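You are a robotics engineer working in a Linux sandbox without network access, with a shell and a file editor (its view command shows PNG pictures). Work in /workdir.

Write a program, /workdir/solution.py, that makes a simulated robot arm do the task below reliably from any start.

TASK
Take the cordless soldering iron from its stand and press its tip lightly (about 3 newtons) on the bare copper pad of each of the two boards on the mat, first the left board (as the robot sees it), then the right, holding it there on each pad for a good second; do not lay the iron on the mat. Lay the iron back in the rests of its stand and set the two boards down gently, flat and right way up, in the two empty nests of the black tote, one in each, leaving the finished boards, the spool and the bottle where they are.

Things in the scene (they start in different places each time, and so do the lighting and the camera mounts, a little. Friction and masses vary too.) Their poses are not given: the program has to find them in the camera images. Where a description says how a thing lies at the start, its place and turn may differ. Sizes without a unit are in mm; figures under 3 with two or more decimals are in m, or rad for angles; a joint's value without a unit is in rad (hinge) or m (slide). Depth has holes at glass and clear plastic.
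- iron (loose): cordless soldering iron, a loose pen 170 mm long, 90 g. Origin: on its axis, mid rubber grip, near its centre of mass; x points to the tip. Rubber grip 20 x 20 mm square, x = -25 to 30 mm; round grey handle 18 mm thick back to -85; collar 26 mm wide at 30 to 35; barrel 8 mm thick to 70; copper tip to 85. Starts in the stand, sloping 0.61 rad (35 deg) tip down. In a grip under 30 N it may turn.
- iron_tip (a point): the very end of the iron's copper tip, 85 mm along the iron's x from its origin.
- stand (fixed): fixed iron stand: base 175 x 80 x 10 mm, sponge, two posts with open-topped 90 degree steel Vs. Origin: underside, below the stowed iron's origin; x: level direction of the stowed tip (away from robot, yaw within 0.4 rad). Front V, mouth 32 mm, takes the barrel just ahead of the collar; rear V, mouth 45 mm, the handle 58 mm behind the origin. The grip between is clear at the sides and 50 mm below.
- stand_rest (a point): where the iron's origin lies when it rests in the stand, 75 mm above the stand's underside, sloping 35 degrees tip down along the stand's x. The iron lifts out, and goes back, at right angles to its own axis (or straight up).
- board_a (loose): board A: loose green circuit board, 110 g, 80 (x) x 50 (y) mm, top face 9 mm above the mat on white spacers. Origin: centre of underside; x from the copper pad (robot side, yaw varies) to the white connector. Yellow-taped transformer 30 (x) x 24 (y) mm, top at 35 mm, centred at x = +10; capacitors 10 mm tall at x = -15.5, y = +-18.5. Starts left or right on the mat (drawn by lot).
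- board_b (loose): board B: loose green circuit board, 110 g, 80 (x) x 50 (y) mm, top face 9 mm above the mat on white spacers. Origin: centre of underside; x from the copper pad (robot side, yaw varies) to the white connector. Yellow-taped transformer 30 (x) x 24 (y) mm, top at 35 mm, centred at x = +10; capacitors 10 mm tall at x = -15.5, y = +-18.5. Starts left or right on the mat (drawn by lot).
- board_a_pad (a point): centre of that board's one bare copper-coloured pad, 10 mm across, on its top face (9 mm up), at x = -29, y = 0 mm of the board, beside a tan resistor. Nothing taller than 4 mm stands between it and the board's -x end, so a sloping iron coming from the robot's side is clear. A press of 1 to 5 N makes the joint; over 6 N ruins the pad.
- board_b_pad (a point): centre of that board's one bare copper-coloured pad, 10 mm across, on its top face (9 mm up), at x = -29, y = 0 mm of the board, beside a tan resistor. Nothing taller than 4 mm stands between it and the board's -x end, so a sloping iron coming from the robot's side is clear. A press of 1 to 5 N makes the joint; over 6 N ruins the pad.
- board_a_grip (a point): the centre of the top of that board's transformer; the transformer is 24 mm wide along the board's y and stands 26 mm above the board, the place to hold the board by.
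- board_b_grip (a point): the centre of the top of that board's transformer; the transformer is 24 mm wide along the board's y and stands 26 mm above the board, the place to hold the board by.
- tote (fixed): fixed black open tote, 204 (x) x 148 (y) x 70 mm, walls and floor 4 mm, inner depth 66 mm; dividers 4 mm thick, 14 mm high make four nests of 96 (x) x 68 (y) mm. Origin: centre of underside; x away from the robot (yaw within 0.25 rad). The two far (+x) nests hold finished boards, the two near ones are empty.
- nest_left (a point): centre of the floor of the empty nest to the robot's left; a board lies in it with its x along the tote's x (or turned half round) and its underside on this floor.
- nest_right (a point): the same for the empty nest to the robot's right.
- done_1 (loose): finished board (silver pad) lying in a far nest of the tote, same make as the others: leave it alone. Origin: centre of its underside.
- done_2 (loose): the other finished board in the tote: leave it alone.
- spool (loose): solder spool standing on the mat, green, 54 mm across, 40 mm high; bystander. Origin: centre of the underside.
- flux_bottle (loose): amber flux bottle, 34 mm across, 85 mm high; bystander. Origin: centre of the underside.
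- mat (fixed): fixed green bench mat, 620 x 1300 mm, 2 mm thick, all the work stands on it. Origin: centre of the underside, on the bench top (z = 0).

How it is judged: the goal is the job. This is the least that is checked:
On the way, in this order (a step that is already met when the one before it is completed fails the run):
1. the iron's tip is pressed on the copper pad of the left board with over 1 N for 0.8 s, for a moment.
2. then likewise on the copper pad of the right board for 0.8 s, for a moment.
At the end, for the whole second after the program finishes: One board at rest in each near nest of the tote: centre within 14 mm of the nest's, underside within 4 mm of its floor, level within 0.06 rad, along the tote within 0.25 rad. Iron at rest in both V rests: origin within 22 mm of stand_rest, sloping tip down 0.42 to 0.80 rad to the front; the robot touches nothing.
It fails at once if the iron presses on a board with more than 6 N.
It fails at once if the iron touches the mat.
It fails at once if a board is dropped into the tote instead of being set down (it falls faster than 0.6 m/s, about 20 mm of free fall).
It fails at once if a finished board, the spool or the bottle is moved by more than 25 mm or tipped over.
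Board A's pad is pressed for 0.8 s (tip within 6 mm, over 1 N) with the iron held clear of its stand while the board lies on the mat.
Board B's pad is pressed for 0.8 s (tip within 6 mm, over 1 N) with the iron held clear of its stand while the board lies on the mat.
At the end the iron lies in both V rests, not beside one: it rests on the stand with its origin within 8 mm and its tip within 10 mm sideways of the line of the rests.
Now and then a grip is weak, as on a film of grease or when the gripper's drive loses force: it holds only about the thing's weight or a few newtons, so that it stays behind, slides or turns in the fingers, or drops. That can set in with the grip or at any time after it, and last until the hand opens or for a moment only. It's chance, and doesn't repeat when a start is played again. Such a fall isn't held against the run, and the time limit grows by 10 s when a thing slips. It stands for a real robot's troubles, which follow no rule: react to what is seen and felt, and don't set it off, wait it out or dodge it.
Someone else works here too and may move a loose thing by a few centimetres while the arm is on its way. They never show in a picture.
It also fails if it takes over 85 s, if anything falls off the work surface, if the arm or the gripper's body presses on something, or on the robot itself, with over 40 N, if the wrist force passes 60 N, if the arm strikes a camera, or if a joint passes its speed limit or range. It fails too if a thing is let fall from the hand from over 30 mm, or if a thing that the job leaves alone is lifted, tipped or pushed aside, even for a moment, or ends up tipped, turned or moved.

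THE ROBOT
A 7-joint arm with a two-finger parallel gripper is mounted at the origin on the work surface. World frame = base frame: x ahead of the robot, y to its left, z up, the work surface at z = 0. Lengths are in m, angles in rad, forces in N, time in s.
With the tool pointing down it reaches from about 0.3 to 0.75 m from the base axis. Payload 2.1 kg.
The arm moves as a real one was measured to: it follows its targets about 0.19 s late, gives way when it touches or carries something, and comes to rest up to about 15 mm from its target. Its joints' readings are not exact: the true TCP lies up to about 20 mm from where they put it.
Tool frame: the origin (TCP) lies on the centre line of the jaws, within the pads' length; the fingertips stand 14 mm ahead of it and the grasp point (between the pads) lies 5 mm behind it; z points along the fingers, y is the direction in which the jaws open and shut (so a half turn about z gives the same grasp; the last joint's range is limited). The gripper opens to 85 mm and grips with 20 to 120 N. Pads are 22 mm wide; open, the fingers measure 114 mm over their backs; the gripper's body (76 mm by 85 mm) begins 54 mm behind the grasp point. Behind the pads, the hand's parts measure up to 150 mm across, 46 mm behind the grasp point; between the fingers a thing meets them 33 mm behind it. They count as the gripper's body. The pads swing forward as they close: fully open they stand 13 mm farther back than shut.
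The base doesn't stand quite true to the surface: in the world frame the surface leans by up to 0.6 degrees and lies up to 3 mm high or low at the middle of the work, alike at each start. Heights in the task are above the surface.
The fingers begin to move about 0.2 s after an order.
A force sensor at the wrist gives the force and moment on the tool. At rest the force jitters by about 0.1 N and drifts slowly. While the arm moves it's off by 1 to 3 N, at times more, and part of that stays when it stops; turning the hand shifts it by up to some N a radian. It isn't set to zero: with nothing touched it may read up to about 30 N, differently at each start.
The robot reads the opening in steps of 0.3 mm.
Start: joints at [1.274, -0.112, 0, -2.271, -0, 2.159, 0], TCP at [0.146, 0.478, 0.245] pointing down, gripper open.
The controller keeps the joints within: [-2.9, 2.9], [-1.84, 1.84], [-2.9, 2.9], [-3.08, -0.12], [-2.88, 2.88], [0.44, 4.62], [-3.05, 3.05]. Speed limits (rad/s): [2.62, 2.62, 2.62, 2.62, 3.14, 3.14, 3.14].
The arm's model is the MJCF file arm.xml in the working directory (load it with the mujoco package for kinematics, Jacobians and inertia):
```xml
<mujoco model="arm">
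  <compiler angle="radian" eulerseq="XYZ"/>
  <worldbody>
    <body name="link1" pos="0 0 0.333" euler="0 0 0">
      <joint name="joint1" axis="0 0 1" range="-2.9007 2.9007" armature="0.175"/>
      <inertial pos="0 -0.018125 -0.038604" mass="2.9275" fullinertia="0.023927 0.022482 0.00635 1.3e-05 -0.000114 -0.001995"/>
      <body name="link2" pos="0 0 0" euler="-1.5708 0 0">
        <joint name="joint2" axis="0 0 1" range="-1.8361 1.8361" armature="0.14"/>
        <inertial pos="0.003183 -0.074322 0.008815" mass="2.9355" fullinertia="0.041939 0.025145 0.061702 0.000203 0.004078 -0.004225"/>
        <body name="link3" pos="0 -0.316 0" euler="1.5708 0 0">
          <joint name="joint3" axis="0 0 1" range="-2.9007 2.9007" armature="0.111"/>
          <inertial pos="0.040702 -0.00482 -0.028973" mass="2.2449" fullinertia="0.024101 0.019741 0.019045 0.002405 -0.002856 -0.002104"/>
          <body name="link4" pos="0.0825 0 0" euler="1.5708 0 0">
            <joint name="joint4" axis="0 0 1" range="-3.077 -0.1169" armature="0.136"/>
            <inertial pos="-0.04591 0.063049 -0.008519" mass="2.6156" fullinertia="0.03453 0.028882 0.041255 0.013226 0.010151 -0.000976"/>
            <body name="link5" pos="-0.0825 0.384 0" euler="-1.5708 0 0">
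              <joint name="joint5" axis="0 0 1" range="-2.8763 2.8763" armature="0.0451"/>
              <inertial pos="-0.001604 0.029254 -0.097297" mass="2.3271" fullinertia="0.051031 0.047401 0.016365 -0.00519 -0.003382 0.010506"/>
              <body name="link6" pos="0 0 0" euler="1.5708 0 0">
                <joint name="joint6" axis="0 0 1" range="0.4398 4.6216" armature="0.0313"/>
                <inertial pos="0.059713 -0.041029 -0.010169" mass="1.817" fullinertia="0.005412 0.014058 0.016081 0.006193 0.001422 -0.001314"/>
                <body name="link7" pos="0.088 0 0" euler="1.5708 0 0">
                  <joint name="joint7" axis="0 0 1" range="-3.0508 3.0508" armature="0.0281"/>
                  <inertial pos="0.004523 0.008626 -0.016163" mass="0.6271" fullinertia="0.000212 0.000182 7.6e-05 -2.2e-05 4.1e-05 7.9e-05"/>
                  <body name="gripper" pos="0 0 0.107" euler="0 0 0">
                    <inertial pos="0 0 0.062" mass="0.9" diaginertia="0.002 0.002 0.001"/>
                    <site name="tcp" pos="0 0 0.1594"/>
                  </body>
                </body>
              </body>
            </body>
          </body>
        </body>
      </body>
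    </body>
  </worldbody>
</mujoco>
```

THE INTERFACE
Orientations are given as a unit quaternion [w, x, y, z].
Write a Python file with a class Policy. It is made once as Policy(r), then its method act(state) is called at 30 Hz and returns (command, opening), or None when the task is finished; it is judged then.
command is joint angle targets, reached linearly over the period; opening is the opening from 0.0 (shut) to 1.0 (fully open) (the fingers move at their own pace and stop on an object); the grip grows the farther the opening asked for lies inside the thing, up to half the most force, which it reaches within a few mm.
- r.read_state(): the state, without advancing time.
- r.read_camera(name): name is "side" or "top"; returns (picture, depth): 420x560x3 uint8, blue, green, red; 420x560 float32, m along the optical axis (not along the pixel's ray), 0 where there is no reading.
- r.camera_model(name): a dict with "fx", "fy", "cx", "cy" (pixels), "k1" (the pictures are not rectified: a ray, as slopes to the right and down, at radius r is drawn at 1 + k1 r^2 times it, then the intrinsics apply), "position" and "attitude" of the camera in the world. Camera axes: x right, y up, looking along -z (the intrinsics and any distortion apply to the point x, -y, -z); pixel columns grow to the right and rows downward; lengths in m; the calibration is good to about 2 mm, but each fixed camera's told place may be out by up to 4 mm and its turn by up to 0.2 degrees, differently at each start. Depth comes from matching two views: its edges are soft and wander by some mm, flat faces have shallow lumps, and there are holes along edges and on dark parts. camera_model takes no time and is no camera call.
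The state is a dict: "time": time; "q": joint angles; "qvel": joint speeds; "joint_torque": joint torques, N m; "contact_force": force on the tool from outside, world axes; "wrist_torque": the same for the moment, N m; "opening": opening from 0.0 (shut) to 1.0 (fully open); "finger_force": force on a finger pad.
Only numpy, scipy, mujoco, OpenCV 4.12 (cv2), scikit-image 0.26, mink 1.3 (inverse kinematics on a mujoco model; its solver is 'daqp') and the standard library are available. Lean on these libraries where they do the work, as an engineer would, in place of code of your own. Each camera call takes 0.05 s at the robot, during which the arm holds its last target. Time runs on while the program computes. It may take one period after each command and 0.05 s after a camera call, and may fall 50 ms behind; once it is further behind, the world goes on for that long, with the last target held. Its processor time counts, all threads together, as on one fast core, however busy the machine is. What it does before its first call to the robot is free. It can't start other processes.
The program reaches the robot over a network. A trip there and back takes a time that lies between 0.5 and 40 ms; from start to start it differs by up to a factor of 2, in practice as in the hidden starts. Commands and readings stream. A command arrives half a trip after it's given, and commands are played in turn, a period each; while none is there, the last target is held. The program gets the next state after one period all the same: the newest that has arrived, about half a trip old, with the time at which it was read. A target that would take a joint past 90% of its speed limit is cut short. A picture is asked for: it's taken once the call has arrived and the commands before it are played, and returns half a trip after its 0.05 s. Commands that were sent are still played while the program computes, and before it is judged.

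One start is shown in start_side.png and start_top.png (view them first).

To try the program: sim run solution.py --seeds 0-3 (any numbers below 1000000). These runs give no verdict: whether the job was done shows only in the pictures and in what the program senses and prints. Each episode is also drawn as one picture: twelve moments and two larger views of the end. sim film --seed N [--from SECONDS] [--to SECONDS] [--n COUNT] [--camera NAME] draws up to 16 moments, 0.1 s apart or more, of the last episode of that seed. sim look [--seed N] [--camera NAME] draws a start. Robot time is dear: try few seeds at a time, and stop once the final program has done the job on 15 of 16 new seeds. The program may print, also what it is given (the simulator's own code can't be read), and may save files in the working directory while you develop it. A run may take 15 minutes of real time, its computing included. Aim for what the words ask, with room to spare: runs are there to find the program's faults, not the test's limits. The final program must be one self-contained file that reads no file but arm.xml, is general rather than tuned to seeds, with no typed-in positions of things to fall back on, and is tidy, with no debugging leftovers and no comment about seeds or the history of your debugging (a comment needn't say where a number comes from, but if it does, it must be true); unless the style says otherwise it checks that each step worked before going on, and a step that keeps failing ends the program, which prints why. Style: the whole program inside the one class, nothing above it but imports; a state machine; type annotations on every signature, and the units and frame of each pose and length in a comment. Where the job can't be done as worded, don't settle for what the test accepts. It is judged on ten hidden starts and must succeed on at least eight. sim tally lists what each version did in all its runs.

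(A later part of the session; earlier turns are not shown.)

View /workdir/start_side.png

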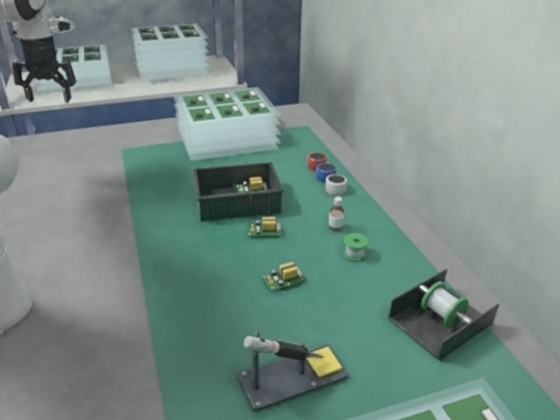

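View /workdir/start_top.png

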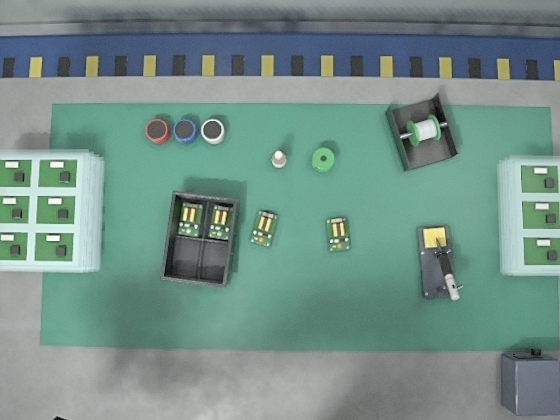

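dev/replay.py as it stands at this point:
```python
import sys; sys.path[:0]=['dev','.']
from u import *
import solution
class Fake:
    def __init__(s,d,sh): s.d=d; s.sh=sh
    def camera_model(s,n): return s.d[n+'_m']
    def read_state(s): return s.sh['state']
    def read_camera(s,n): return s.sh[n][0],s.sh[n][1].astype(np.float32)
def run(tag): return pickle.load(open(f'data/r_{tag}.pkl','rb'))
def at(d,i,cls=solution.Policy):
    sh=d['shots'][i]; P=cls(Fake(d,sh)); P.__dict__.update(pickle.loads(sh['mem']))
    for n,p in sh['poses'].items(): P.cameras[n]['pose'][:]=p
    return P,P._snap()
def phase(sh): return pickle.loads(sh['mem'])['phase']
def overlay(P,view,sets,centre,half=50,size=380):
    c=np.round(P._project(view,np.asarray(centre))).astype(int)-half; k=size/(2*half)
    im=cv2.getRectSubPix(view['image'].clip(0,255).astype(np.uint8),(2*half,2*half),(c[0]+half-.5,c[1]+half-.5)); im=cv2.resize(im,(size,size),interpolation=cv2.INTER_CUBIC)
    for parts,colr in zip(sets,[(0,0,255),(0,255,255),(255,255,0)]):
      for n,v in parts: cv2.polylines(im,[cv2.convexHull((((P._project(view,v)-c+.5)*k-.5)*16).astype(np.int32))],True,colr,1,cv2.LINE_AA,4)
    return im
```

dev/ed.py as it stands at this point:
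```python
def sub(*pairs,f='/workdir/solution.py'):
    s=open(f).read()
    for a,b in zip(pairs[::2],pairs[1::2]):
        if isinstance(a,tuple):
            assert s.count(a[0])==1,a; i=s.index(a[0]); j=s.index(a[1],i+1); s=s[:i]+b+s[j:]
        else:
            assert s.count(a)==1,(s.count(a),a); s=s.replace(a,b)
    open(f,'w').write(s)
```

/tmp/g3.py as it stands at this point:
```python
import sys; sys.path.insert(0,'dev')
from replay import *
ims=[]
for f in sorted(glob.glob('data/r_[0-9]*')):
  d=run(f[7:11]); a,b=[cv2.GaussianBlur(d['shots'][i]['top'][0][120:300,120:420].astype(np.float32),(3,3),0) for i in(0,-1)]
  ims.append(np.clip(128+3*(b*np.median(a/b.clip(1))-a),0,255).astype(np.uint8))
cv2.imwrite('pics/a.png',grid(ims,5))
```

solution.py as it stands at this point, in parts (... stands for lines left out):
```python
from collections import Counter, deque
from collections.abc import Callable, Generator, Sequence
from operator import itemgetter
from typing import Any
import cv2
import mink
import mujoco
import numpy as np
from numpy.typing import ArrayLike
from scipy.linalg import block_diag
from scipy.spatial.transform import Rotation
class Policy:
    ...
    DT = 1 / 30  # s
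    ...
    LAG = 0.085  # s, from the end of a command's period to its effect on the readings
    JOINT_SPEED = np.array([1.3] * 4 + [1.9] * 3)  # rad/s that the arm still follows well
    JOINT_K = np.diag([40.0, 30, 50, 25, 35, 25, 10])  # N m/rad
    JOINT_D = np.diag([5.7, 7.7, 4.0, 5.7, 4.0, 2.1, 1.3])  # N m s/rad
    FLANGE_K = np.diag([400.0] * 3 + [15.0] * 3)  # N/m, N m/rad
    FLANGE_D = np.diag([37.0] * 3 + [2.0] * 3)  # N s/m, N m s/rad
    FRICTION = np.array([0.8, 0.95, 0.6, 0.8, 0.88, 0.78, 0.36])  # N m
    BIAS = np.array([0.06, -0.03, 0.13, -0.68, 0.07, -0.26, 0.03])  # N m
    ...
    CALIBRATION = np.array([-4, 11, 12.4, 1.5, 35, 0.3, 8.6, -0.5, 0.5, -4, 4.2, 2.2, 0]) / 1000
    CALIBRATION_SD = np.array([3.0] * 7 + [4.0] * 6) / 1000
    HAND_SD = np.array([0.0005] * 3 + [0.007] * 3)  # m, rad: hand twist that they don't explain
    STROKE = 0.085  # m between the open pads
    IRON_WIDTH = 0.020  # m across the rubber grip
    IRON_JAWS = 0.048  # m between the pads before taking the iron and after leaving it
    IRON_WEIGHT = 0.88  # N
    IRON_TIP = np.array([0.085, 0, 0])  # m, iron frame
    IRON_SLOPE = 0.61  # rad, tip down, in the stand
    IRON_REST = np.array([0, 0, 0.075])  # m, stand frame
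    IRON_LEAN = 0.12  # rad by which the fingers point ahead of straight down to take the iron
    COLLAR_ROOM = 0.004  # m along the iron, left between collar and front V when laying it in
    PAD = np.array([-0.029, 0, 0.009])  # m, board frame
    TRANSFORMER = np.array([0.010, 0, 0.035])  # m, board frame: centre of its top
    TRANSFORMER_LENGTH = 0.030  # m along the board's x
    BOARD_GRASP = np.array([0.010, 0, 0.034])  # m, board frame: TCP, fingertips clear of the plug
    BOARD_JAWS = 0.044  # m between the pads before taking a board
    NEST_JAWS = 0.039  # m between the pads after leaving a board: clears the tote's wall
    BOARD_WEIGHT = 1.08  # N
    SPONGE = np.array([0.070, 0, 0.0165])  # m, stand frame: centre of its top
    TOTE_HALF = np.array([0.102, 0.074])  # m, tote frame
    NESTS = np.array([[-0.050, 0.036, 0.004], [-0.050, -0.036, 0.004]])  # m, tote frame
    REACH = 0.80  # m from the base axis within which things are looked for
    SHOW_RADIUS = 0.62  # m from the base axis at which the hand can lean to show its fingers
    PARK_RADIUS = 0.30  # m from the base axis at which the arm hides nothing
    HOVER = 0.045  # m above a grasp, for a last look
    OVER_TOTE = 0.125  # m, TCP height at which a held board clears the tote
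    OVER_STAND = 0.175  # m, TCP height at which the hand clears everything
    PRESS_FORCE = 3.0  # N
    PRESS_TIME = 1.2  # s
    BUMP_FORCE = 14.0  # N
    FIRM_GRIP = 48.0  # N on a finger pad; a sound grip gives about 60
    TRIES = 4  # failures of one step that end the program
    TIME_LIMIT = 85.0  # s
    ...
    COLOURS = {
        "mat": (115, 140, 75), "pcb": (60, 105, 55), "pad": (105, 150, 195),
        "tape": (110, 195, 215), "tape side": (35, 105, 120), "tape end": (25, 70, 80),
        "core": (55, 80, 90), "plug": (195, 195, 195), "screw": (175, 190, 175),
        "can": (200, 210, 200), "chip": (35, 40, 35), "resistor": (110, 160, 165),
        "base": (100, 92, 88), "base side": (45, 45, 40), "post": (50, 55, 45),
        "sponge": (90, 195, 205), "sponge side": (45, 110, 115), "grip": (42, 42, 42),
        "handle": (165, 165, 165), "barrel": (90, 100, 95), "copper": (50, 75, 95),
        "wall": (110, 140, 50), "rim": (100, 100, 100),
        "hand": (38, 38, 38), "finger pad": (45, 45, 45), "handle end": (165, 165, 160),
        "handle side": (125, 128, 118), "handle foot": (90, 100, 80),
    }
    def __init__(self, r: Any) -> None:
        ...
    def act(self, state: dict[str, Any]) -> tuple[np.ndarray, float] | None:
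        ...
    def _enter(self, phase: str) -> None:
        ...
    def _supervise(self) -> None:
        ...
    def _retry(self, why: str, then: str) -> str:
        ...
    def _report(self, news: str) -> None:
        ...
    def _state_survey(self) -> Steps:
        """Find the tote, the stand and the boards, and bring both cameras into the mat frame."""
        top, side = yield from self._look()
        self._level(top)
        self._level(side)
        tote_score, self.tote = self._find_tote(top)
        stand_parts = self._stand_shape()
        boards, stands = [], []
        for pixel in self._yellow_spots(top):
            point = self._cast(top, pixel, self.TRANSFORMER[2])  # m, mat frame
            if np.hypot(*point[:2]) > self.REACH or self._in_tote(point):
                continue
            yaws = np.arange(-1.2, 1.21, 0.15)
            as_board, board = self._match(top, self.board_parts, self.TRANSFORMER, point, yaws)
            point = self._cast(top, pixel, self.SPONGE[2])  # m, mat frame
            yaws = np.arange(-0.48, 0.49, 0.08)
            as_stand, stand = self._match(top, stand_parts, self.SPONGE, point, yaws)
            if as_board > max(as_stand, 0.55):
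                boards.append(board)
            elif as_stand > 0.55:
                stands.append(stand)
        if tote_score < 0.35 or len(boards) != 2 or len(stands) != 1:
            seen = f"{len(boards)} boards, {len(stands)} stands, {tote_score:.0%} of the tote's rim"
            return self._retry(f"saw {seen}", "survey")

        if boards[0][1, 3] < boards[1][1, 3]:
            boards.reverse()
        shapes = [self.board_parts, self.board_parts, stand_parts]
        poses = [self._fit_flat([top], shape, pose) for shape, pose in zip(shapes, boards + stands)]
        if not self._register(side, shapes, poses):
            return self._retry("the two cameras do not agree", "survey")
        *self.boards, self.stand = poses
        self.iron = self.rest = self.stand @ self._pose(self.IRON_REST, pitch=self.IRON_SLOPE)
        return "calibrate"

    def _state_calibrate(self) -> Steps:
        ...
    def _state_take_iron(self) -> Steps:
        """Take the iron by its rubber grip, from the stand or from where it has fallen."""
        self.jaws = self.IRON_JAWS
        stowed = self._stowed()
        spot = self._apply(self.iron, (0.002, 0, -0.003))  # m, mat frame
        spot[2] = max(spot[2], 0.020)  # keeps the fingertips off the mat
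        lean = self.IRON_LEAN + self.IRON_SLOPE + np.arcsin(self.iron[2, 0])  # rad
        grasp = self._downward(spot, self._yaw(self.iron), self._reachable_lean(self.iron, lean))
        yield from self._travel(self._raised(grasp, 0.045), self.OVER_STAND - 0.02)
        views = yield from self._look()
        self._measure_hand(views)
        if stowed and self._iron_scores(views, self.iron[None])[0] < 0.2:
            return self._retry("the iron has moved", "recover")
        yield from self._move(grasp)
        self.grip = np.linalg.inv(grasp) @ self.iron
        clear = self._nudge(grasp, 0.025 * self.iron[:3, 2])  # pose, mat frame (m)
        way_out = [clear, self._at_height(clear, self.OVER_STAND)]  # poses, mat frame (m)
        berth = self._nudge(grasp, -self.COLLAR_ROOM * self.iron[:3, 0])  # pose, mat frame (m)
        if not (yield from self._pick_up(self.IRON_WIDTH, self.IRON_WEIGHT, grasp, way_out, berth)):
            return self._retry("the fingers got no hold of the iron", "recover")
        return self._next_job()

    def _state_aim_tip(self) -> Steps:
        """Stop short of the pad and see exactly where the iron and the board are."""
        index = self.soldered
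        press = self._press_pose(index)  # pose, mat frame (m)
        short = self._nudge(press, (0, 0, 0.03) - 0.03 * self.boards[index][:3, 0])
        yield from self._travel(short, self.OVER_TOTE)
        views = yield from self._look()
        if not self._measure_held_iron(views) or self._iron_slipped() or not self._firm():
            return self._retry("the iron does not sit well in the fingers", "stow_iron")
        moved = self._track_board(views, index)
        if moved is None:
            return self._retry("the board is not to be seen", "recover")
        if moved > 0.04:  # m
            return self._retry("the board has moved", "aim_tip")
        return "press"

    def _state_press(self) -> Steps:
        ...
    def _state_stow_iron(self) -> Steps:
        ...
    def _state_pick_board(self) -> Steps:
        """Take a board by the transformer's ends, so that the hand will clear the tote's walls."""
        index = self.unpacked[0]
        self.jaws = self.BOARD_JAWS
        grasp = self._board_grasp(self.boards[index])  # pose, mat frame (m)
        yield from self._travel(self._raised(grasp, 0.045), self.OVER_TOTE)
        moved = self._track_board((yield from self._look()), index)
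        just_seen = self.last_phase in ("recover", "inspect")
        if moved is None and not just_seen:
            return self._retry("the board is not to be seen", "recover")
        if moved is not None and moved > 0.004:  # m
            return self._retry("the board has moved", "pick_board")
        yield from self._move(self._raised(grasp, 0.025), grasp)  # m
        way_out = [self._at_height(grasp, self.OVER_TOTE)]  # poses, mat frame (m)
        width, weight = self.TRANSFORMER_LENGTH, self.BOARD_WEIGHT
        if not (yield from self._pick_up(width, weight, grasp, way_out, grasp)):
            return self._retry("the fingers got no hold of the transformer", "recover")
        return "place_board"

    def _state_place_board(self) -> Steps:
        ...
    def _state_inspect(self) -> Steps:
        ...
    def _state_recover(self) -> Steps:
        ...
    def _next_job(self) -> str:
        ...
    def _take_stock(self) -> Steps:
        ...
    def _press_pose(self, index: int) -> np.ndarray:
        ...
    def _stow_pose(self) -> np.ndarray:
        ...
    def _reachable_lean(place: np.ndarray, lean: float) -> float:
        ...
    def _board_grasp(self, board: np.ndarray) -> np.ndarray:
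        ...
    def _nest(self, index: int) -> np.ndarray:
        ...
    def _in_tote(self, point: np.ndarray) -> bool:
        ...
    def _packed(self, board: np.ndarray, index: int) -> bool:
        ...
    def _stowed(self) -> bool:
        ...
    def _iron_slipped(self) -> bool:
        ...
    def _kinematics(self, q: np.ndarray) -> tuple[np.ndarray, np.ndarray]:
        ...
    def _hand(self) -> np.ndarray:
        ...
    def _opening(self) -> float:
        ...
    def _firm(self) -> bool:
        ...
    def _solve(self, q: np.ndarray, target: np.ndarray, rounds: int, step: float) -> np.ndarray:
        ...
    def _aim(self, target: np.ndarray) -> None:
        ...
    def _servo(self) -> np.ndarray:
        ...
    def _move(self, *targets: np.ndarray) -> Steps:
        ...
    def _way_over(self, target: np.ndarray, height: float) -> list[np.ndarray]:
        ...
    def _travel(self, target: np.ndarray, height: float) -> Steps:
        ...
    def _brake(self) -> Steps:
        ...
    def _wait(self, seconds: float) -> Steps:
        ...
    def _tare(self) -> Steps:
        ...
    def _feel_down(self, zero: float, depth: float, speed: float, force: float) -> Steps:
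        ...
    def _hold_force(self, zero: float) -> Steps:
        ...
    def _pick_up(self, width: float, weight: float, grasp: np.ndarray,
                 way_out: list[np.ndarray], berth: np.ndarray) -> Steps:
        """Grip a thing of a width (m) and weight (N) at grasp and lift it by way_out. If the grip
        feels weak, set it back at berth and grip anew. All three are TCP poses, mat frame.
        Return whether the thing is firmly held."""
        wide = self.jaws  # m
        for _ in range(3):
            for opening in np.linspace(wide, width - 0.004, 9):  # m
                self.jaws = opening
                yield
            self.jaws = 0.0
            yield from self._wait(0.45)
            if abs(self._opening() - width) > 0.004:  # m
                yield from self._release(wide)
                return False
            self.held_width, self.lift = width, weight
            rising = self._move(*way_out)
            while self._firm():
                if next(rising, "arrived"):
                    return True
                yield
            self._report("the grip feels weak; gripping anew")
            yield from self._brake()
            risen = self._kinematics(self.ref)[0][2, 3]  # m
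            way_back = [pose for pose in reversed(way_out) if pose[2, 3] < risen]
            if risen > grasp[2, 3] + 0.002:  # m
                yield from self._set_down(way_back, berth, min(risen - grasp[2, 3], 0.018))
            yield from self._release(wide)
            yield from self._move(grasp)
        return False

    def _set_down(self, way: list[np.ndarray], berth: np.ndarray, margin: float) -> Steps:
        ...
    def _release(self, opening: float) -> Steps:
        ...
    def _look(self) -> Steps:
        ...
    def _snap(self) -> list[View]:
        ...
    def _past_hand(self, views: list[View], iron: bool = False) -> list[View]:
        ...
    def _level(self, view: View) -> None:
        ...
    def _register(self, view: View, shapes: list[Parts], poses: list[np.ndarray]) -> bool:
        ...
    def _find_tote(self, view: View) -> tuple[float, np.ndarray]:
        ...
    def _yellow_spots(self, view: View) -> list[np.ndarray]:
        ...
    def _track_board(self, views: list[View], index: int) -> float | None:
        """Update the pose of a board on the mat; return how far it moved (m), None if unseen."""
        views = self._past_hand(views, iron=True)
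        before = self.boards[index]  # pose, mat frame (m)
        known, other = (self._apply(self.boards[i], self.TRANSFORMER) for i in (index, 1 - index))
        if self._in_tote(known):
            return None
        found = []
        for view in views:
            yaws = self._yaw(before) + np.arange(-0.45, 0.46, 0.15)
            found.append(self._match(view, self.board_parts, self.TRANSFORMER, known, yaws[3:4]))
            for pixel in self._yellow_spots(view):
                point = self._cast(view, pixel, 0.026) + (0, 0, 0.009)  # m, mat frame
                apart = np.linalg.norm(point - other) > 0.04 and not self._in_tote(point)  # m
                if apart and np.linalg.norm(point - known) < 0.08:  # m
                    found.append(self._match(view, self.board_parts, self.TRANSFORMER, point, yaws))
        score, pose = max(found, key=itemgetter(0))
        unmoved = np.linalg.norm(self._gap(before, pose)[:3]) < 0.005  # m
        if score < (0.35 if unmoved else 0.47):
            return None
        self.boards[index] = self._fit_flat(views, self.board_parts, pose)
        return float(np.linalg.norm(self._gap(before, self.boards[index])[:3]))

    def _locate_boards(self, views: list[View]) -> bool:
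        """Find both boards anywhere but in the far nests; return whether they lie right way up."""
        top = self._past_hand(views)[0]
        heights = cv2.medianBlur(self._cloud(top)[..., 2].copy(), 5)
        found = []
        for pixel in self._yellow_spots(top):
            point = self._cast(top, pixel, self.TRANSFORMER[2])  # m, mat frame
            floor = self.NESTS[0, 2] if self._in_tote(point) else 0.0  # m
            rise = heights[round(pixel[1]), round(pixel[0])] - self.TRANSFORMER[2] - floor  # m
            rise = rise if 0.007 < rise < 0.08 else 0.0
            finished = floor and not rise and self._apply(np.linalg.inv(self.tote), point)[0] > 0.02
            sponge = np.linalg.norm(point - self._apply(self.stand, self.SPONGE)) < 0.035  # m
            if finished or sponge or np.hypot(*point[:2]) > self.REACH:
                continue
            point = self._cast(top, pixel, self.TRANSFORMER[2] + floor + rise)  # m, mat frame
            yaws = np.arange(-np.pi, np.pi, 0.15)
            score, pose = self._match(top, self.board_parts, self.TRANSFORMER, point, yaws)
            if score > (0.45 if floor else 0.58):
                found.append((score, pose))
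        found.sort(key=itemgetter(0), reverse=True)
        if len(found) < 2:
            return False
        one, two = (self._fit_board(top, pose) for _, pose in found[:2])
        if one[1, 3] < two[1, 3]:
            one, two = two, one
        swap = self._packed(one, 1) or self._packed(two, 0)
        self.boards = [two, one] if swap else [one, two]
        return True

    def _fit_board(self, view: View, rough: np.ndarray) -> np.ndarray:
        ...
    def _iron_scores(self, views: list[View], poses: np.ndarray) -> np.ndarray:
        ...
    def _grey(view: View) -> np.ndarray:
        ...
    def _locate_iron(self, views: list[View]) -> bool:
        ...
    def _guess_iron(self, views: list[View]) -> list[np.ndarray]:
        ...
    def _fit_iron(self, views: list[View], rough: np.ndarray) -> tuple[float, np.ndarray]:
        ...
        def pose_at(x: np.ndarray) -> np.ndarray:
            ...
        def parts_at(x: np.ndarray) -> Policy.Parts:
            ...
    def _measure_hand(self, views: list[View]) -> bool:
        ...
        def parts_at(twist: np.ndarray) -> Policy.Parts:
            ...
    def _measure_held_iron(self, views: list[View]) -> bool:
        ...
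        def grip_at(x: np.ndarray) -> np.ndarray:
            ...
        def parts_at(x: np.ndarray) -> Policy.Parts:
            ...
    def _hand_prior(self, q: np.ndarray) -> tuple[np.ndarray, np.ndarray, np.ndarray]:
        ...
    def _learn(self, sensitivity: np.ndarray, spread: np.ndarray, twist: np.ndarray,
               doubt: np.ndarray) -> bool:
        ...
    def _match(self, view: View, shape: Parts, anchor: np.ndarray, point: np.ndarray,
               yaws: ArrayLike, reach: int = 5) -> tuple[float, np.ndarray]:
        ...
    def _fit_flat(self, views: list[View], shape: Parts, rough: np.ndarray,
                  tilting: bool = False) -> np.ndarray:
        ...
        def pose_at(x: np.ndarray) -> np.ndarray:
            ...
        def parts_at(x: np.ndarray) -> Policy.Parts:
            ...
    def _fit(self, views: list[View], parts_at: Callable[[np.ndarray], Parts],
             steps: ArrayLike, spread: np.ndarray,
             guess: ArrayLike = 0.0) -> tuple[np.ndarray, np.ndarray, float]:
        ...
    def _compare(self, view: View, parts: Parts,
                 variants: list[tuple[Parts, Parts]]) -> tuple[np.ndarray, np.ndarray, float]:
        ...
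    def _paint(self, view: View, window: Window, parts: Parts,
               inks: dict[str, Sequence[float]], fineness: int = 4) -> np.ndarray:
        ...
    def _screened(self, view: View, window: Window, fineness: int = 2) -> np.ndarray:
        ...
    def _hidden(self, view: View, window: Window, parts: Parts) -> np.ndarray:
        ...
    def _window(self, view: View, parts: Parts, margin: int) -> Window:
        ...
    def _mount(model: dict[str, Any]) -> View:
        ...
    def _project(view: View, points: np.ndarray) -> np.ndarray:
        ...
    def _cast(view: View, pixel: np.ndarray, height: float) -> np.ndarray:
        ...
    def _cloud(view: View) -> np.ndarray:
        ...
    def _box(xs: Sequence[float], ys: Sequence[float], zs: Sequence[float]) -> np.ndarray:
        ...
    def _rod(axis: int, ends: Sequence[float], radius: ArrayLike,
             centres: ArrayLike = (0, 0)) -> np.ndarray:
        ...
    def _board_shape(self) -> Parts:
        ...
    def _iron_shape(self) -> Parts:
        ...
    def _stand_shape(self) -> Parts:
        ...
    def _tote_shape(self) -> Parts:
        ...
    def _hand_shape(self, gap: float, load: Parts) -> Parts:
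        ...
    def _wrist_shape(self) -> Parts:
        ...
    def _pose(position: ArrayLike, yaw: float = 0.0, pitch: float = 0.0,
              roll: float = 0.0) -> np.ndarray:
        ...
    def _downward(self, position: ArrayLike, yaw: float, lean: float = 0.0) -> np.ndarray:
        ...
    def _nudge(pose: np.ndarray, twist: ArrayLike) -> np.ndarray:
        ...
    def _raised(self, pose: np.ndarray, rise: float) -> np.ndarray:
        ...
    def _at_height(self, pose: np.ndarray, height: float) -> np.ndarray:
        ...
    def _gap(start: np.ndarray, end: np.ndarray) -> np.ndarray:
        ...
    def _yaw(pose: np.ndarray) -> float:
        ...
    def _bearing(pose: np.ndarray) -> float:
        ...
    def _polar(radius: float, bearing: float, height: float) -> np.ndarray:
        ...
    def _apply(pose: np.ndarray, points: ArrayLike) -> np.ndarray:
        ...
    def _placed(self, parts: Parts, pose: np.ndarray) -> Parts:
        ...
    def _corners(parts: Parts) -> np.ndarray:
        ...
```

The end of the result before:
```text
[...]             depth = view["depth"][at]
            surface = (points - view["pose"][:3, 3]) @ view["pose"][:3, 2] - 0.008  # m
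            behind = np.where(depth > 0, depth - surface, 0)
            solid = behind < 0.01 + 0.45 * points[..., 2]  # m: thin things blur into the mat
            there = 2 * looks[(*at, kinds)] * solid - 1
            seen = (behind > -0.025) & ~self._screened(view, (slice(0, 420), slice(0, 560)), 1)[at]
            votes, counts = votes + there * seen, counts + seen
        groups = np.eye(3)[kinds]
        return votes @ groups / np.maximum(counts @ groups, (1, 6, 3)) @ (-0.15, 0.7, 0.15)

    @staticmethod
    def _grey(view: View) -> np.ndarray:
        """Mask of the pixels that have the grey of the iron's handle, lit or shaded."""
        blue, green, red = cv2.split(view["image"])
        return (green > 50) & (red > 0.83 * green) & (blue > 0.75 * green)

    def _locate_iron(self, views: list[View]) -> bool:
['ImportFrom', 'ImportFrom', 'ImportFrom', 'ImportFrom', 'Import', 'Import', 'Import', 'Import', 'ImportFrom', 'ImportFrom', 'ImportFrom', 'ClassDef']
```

```bash
cd /workdir; cat > /tmp/g3.py <<'E'
import sys; sys.path.insert(0,'dev')
from replay import *
R=[]
for f in sorted(glob.glob('data/r_[0-9]*')):
  P,v=at(run(f[7:11]),-1); top=v[0]; h=cv2.medianBlur(P._cloud(top)[...,2].copy(),5)
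  R+=[h[round(p[1]),round(p[0])]-.039 for p in P._yellow_spots(top) if P._in_tote(P._cast(top,p,.035))]
print(np.sort(R)*1e3)
E
python /tmp/g3.py
python - <<'E'
import sys,re; sys.path.insert(0,'dev')
from ed import sub
sub('''            rise = rise if 0.007 < rise < 0.08 else 0.0
            finished = floor and not rise and self._apply(np.linalg.inv(self.tote), point)[0] > 0.02
''','''            rise = rise if 0.010 < rise < 0.08 else 0.0
            along = self._apply(np.linalg.inv(self.tote), point)[0]  # m, tote frame
            finished = floor and along > 0.02 and rise < 0.02
''')
s=open('solution.py').read().replace("self._raised(grasp, 0.045)","self._raised(grasp, self.HOVER)")
for start,c in [("poses = [self._fit_flat([top]","Poses, mat frame (m): left board, right board, stand."),("grasp = self._downward(spot","TCP pose, mat frame (m)."),("short = self._nudge(press","TCP pose, mat frame (m), from which the iron hides nothing of the board."),("way_back = [pose","TCP poses, mat frame (m)."),("known, other = (","The two transformers' tops, m, mat frame.")]:
    s,n=re.subn(r'\n( +)('+re.escape(start)+')',r'\n\1# '+c+r'\n\1\2',s); assert n==1
open('solution.py','w').write(s)
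E
md5sum solution.py; sim run solution.py --seeds 200-207
```

```text
[-7.41 -5.62 -5.4  -4.93 -4.88 -4.86 -4.8  -4.73 -4.6  -4.56 -4.25 -4.16 -4.1  -4.   -3.99 -3.89 -3.65 -3.57 -3.38 -3.31 -3.25 -3.24 -3.24 -3.23 -3.2  -3.2  -3.19 -3.14 -3.14
 -3.01 -3.   -2.94 -2.53 -2.52 -2.4  -2.31 -2.29 -2.29 -2.23 -2.19 -2.18 -2.17 -2.16 -2.12 -2.11 -2.1  -1.81 -1.72 -1.71 -1.55 -1.43 -1.42 -1.42 -1.33 -1.25 -1.2  -1.19 -1.09
 -1.   -0.93 -0.69 -0.68 -0.6  -0.57 -0.51 -0.5  -0.45 -0.22 -0.14 -0.09  0.02  0.26  0.32  0.55  0.57  0.69  1.17  1.63  1.71  1.84  2.1   3.37  3.92  6.89]
9f456532c8760c4cfd5bee248b9d1e81  solution.py
seed 200: ran (53.87 s, 2.35 s of it while the program computed)
  peaks (forces smoothed over 0.04 s; joint_speed as a share of its limit): {'wrist_N': 4.89, 'joint_speed': 0.53}
  printed:
    16.0 s, press: 2.7 N on pad 1, 1.3 mm from its centre
    23.7 s, press: 2.7 N on pad 2, 1.2 mm from its centre
    43.0 s, pick_board: the grip feels weak; gripping anew
    52.2 s, inspect: both pads pressed, the iron stowed, both boards packed
seed 201: ran (53.96 s, 2.36 s of it while the program computed)
  peaks (forces smoothed over 0.04 s; joint_speed as a share of its limit): {'wrist_N': 5.22, 'joint_speed': 0.53}
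  printed:
    17.7 s, press: 2.7 N on pad 1, 0.7 mm from its centre
    25.3 s, press: 2.7 N on pad 2, 0.6 mm from its centre
    52.3 s, inspect: both pads pressed, the iron stowed, both boards packed
seed 202: ran (55.37 s, 2.75 s of it while the program computed)
  peaks (forces smoothed over 0.04 s; joint_speed as a share of its limit): {'wrist_N': 4.97, 'joint_speed': 0.54}
  printed:
    8.0 s, take_iron: the grip feels weak; gripping anew
    18.5 s, press: 2.8 N on pad 1, 0.4 mm from its centre
    26.5 s, press: 2.8 N on pad 2, 0.1 mm from its centre
    53.7 s, inspect: both pads pressed, the iron stowed, both boards packed
seed 203: ran (52.86 s, 2.94 s of it while the program computed)
  peaks (forces smoothed over 0.04 s; joint_speed as a share of its limit): {'wrist_N': 5.29, 'joint_speed': 0.54}; upsets: ['board_a was moved 23 mm at 10.3 s']
  printed:
    16.6 s, press: 2.8 N on pad 1, 0.5 mm from its centre
    24.5 s, press: 2.8 N on pad 2, 0.5 mm from its centre
    51.2 s, inspect: both pads pressed, the iron stowed, both boards packed
seed 204: ran (64.6 s, 2.64 s of it while the program computed)
  peaks (forces smoothed over 0.04 s; joint_speed as a share of its limit): {'wrist_N': 5.28, 'joint_speed': 0.54}
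  printed:
    10.9 s, aim_tip: the iron does not sit well in the fingers; retrying
    29.5 s, press: 2.7 N on pad 1, 0.2 mm from its centre
    36.5 s, press: 2.8 N on pad 2, 0.5 mm from its centre
    62.9 s, inspect: both pads pressed, the iron stowed, both boards packed
seed 205: ran (52.43 s, 1.96 s of it while the program computed)
  peaks (forces smoothed over 0.04 s; joint_speed as a share of its limit): {'wrist_N': 4.89, 'joint_speed': 0.53}; upsets: ['board_a was moved 21 mm at 2.8 s']
  printed:
    16.6 s, press: 2.7 N on pad 1, 1.4 mm from its centre
    23.5 s, press: 2.8 N on pad 2, 0.8 mm from its centre
    50.8 s, inspect: both pads pressed, the iron stowed, both boards packed
seed 206: ran (69.31 s, 2.27 s of it while the program computed)
  peaks (forces smoothed over 0.04 s; joint_speed as a share of its limit): {'wrist_N': 4.81, 'joint_speed': 0.54}; upsets: ['board_a was moved 22 mm at 9.6 s']
  printed:
    11.1 s, aim_tip: the iron does not sit well in the fingers; retrying
    29.1 s, press: 2.9 N on pad 1, 0.3 mm from its centre
    36.8 s, press: 2.8 N on pad 2, 1.2 mm from its centre
    56.0 s, pick_board: the grip feels weak; gripping anew
    67.7 s, inspect: both pads pressed, the iron stowed, both boards packed
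seed 207: ran (51.51 s, 1.93 s of it while the program computed)
  peaks (forces smoothed over 0.04 s; joint_speed as a share of its limit): {'wrist_N': 5.67, 'joint_speed': 0.53}; upsets: ['board_a was moved 16 mm at 2.8 s']
  printed:
    16.2 s, press: 2.8 N on pad 1, 0.8 mm from its centre
    23.5 s, press: 2.8 N on pad 2, 0.5 mm from its centre
    49.8 s, inspect: both pads pressed, the iron stowed, both boards packed
seed 200 drawn, picture: /workdir/pics/film_105_200.png
seed 201 drawn, picture: /workdir/pics/film_105_201.png
seed 202 drawn, picture: /workdir/pics/film_105_202.png
seed 203 drawn, picture: /workdir/pics/film_105_203.png
seed 204 drawn, picture: /workdir/pics/film_105_204.png
seed 205 drawn, picture: /workdir/pics/film_105_205.png
seed 206 drawn, picture: /workdir/pics/film_105_206.png
seed 207 drawn, picture: /workdir/pics/film_105_207.png
8 run
```

```bash
cd /workdir; sim run solution.py --seeds 208-215 | grep -v drawn; md5sum solution.py; python - <<'E'
import cv2,glob,numpy as np
I=[cv2.imread(glob.glob(f'pics/film_*_{s}.png')[0]) for s in range(200,216)]
g=lambda a:np.vstack([np.hstack(a[i:i+4]) for i in range(0,16,4)])
cv2.imwrite('pics/a.png',g([cv2.resize(i[810:1040,130:520],None,fx=1.05,fy=1.05) for i in I])); cv2.imwrite('pics/b.png',g([cv2.resize(i[820:1125,760:1040],None,fx=1.3,fy=1.3) for i in I]))
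E
sim tally | tail -30
```

View /workdir/pics/a.png

View /workdir/pics/b.png

```text
seed 208: ran (53.46 s, 2.21 s of it while the program computed)
  peaks (forces smoothed over 0.04 s; joint_speed as a share of its limit): {'wrist_N': 4.72, 'joint_speed': 0.53}
  printed:
    17.1 s, press: 2.7 N on pad 1, 0.2 mm from its centre
    24.7 s, press: 2.8 N on pad 2, 0.6 mm from its centre
    51.8 s, inspect: both pads pressed, the iron stowed, both boards packed
seed 209: ran (52.07 s, 1.92 s of it while the program computed)
  peaks (forces smoothed over 0.04 s; joint_speed as a share of its limit): {'wrist_N': 3.78, 'joint_speed': 0.54}
  printed:
    17.0 s, press: 2.7 N on pad 1, 0.7 mm from its centre
    23.9 s, press: 2.9 N on pad 2, 0.3 mm from its centre
    50.3 s, inspect: both pads pressed, the iron stowed, both boards packed
seed 210: ran (61.07 s, 2.46 s of it while the program computed)
  peaks (forces smoothed over 0.04 s; joint_speed as a share of its limit): {'wrist_N': 5.31, 'joint_speed': 0.54}; upsets: ['board_a was moved 23 mm at 9.7 s']
  printed:
    16.1 s, press: 2.9 N on pad 1, 0.5 mm from its centre
    23.6 s, press: 2.8 N on pad 2, 0.6 mm from its centre
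    34.3 s, pick_board: the grip feels weak; gripping anew
    34.5 s, pick_board: the load slipped out of the hand; retrying
    59.4 s, inspect: both pads pressed, the iron stowed, both boards packed
seed 211: ran (52.83 s, 1.92 s of it while the program computed)
  peaks (forces smoothed over 0.04 s; joint_speed as a share of its limit): {'wrist_N': 5.07, 'joint_speed': 0.53}; upsets: ['board_a was moved 22 mm at 17.7 s']
  printed:
    16.6 s, press: 2.8 N on pad 1, 0.4 mm from its centre
    24.3 s, press: 2.8 N on pad 2, 0.5 mm from its centre
    51.2 s, inspect: both pads pressed, the iron stowed, both boards packed
seed 212: ran (51.88 s, 2.23 s of it while the program computed)
  peaks (forces smoothed over 0.04 s; joint_speed as a share of its limit): {'wrist_N': 4.7, 'joint_speed': 0.53}
  printed:
    16.2 s, press: 2.8 N on pad 1, 1.3 mm from its centre
    23.5 s, press: 2.8 N on pad 2, 0.3 mm from its centre
    50.2 s, inspect: both pads pressed, the iron stowed, both boards packed
seed 213: ran (55.4 s, 2.17 s of it while the program computed)
  peaks (forces smoothed over 0.04 s; joint_speed as a share of its limit): {'wrist_N': 3.86, 'joint_speed': 0.54}
  printed:
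    7.7 s, take_iron: the grip feels weak; gripping anew
    9.2 s, take_iron: the grip feels weak; gripping anew
    19.6 s, press: 2.8 N on pad 1, 0.2 mm from its centre
    26.9 s, press: 2.8 N on pad 2, 0.4 mm from its centre
    53.7 s, inspect: both pads pressed, the iron stowed, both boards packed
seed 214: ran (52.78 s, 2.08 s of it while the program computed)
  peaks (forces smoothed over 0.04 s; joint_speed as a share of its limit): {'wrist_N': 5.45, 'joint_speed': 0.54}; upsets: ['board_a was moved 24 mm at 2.8 s']
  printed:
    16.1 s, press: 2.8 N on pad 1, 1.3 mm from its centre
    23.8 s, press: 2.7 N on pad 2, 0.5 mm from its centre
    51.1 s, inspect: both pads pressed, the iron stowed, both boards packed
seed 215: ran (54.43 s, 2.17 s of it while the program computed)
  peaks (forces smoothed over 0.04 s; joint_speed as a share of its limit): {'wrist_N': 5.12, 'joint_speed': 0.54}; upsets: ['board_a was moved 25 mm at 3.3 s']
  printed:
    17.2 s, press: 2.7 N on pad 1, 1.1 mm from its centre
    24.9 s, press: 2.8 N on pad 2, 1.5 mm from its centre
    35.5 s, pick_board: the grip feels weak; gripping anew
    52.8 s, inspect: both pads pressed, the iron stowed, both boards packed
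8 run
9f456532c8760c4cfd5bee248b9d1e81  solution.py
version 1, dev/probe0.py: 9 runs, on seeds 0-7,139; peak wrist force 0 N, highest fall 0 mm, largest shift of a thing to be left alone 0 mm
version 2, dev/probe1.py: 2 runs, on seeds 0-1; peak wrist force 1 N, highest fall 0 mm, largest shift of a thing to be left alone 0 mm
version 3, dev/probe2.py: 3 runs, on seeds 2-4; peak wrist force 2 N, highest fall 0 mm, largest shift of a thing to be left alone 0 mm
version 4, dev/probe2.py: 3 runs, on seeds 8-10; peak wrist force 1 N, highest fall 0 mm, largest shift of a thing to be left alone 0 mm
version 5, dev/dbg.py: 2 runs, on seeds 0-1; peak wrist force 16 N, highest fall 3 mm, largest shift of a thing to be left alone 0 mm
version 6, dev/dbg.py: 10 runs, on seeds 1-9; peak wrist force 5 N, highest fall 0 mm, largest shift of a thing to be left alone 0 mm
version 7, dev/drop.py: 14 runs, on seeds 1-7; peak wrist force 33 N, highest fall 115 mm, largest shift of a thing to be left alone 0 mm
version 8, dev/quiet.py: 8 runs, on seeds 10-17; peak wrist force 24 N, highest fall 50 mm, largest shift of a thing to be left alone 0 mm
version 9, dev/miss.py: 2 runs, on seeds 3-4; peak wrist force 5 N, highest fall 2 mm, largest shift of a thing to be left alone 0 mm
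version 10, dev/scan.py: 40 runs, on seeds 100-139; peak wrist force 0 N, highest fall 0 mm, largest shift of a thing to be left alone 0 mm
version 11, dev/dbg.py: 4 runs, on seeds 123,130,135,139; peak wrist force 6 N, highest fall 0 mm, largest shift of a thing to be left alone 0 mm
version 12, solution.py as it stands: 16 runs, on seeds 200-215; peak wrist force 6 N, highest fall 4 mm, largest shift of a thing to be left alone 0 mm
```

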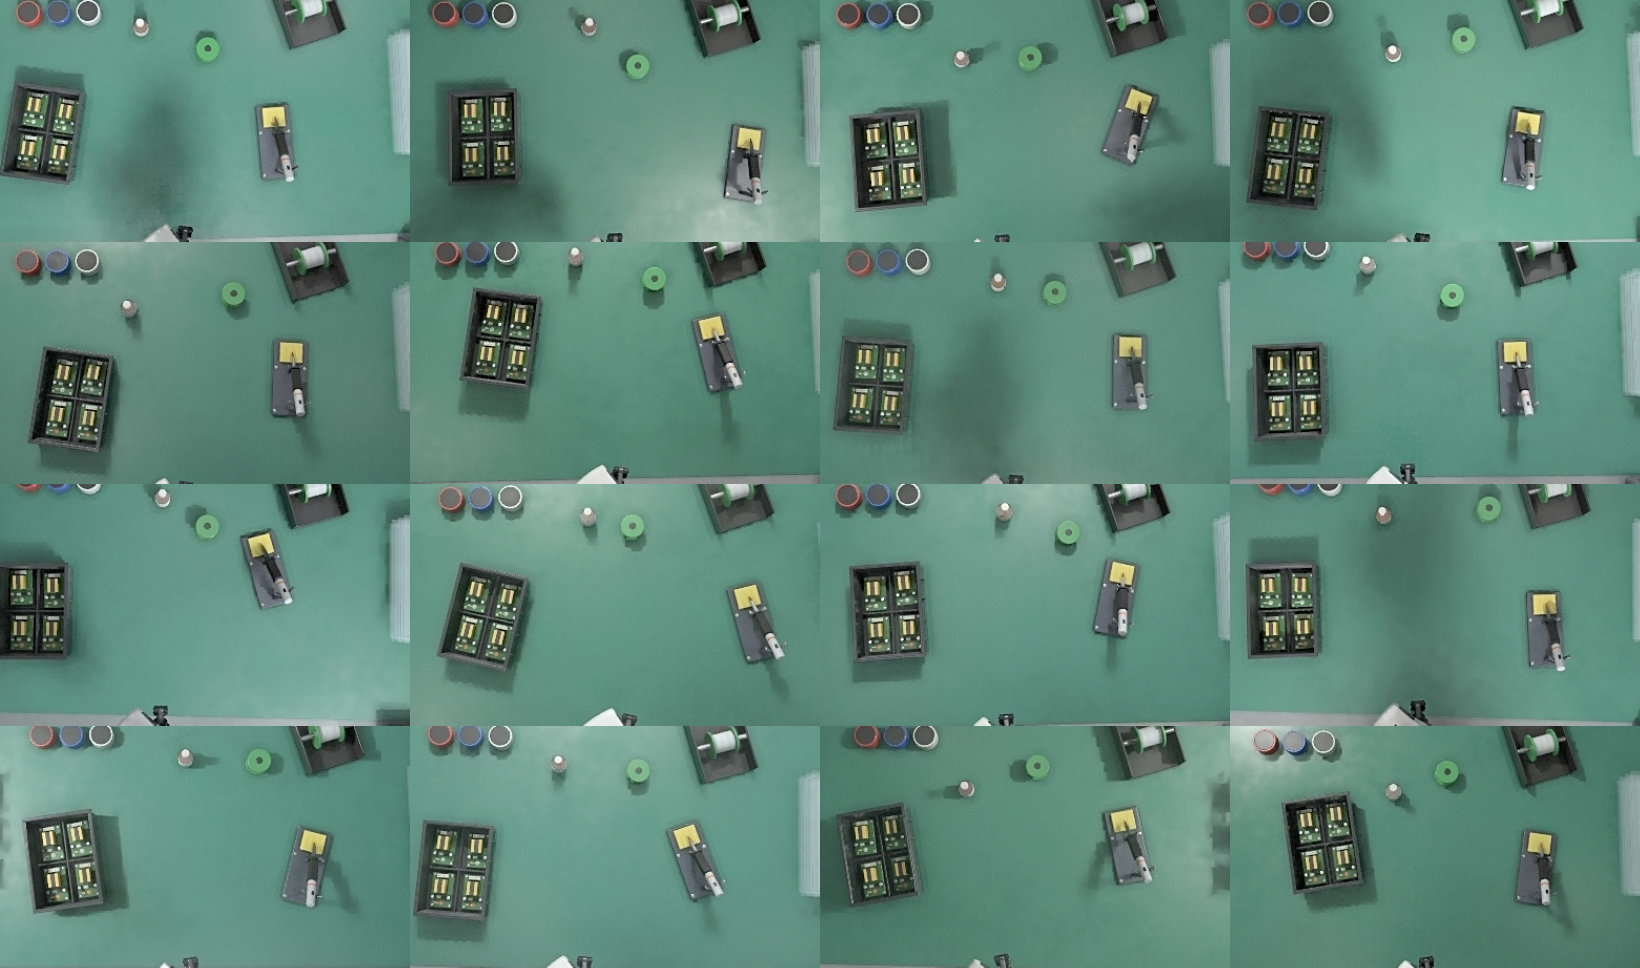

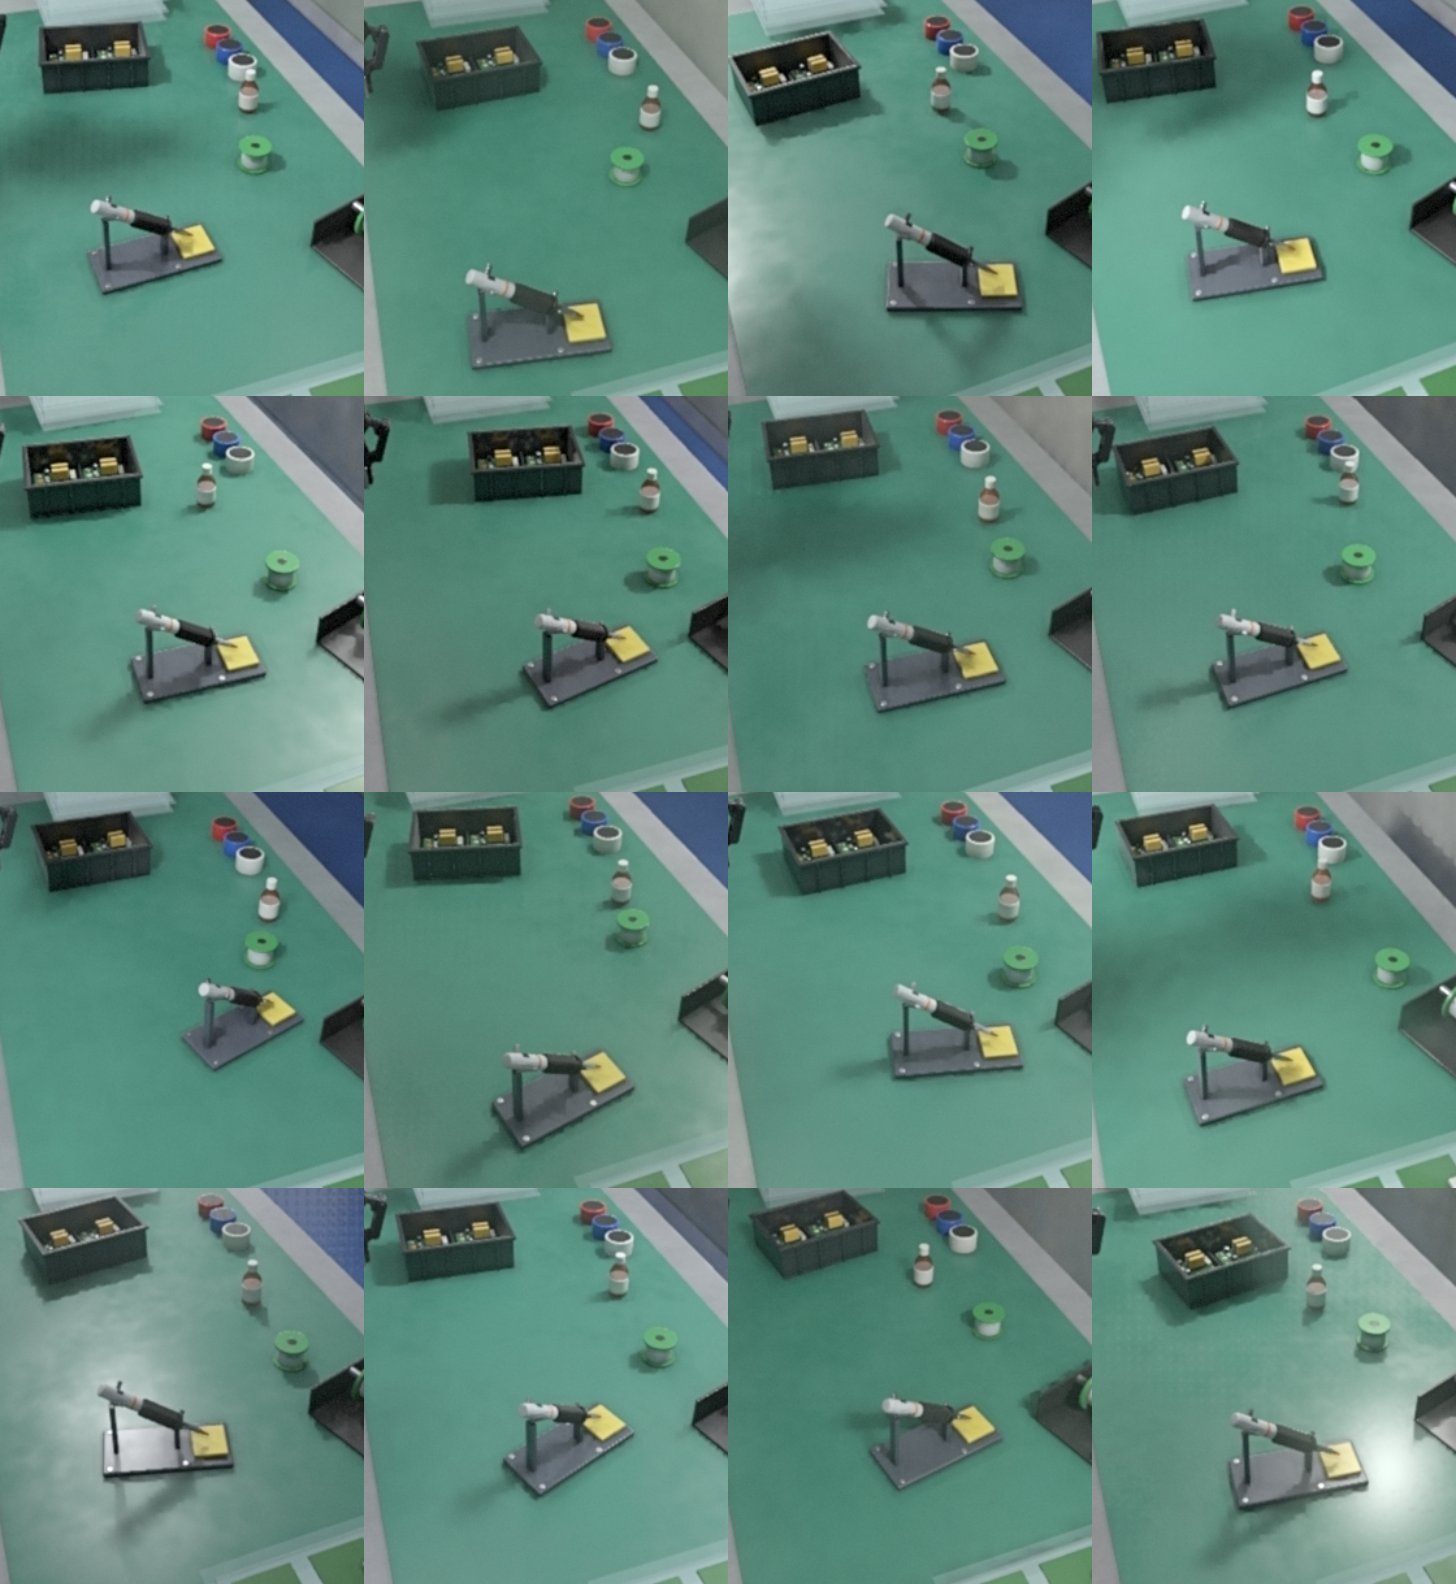

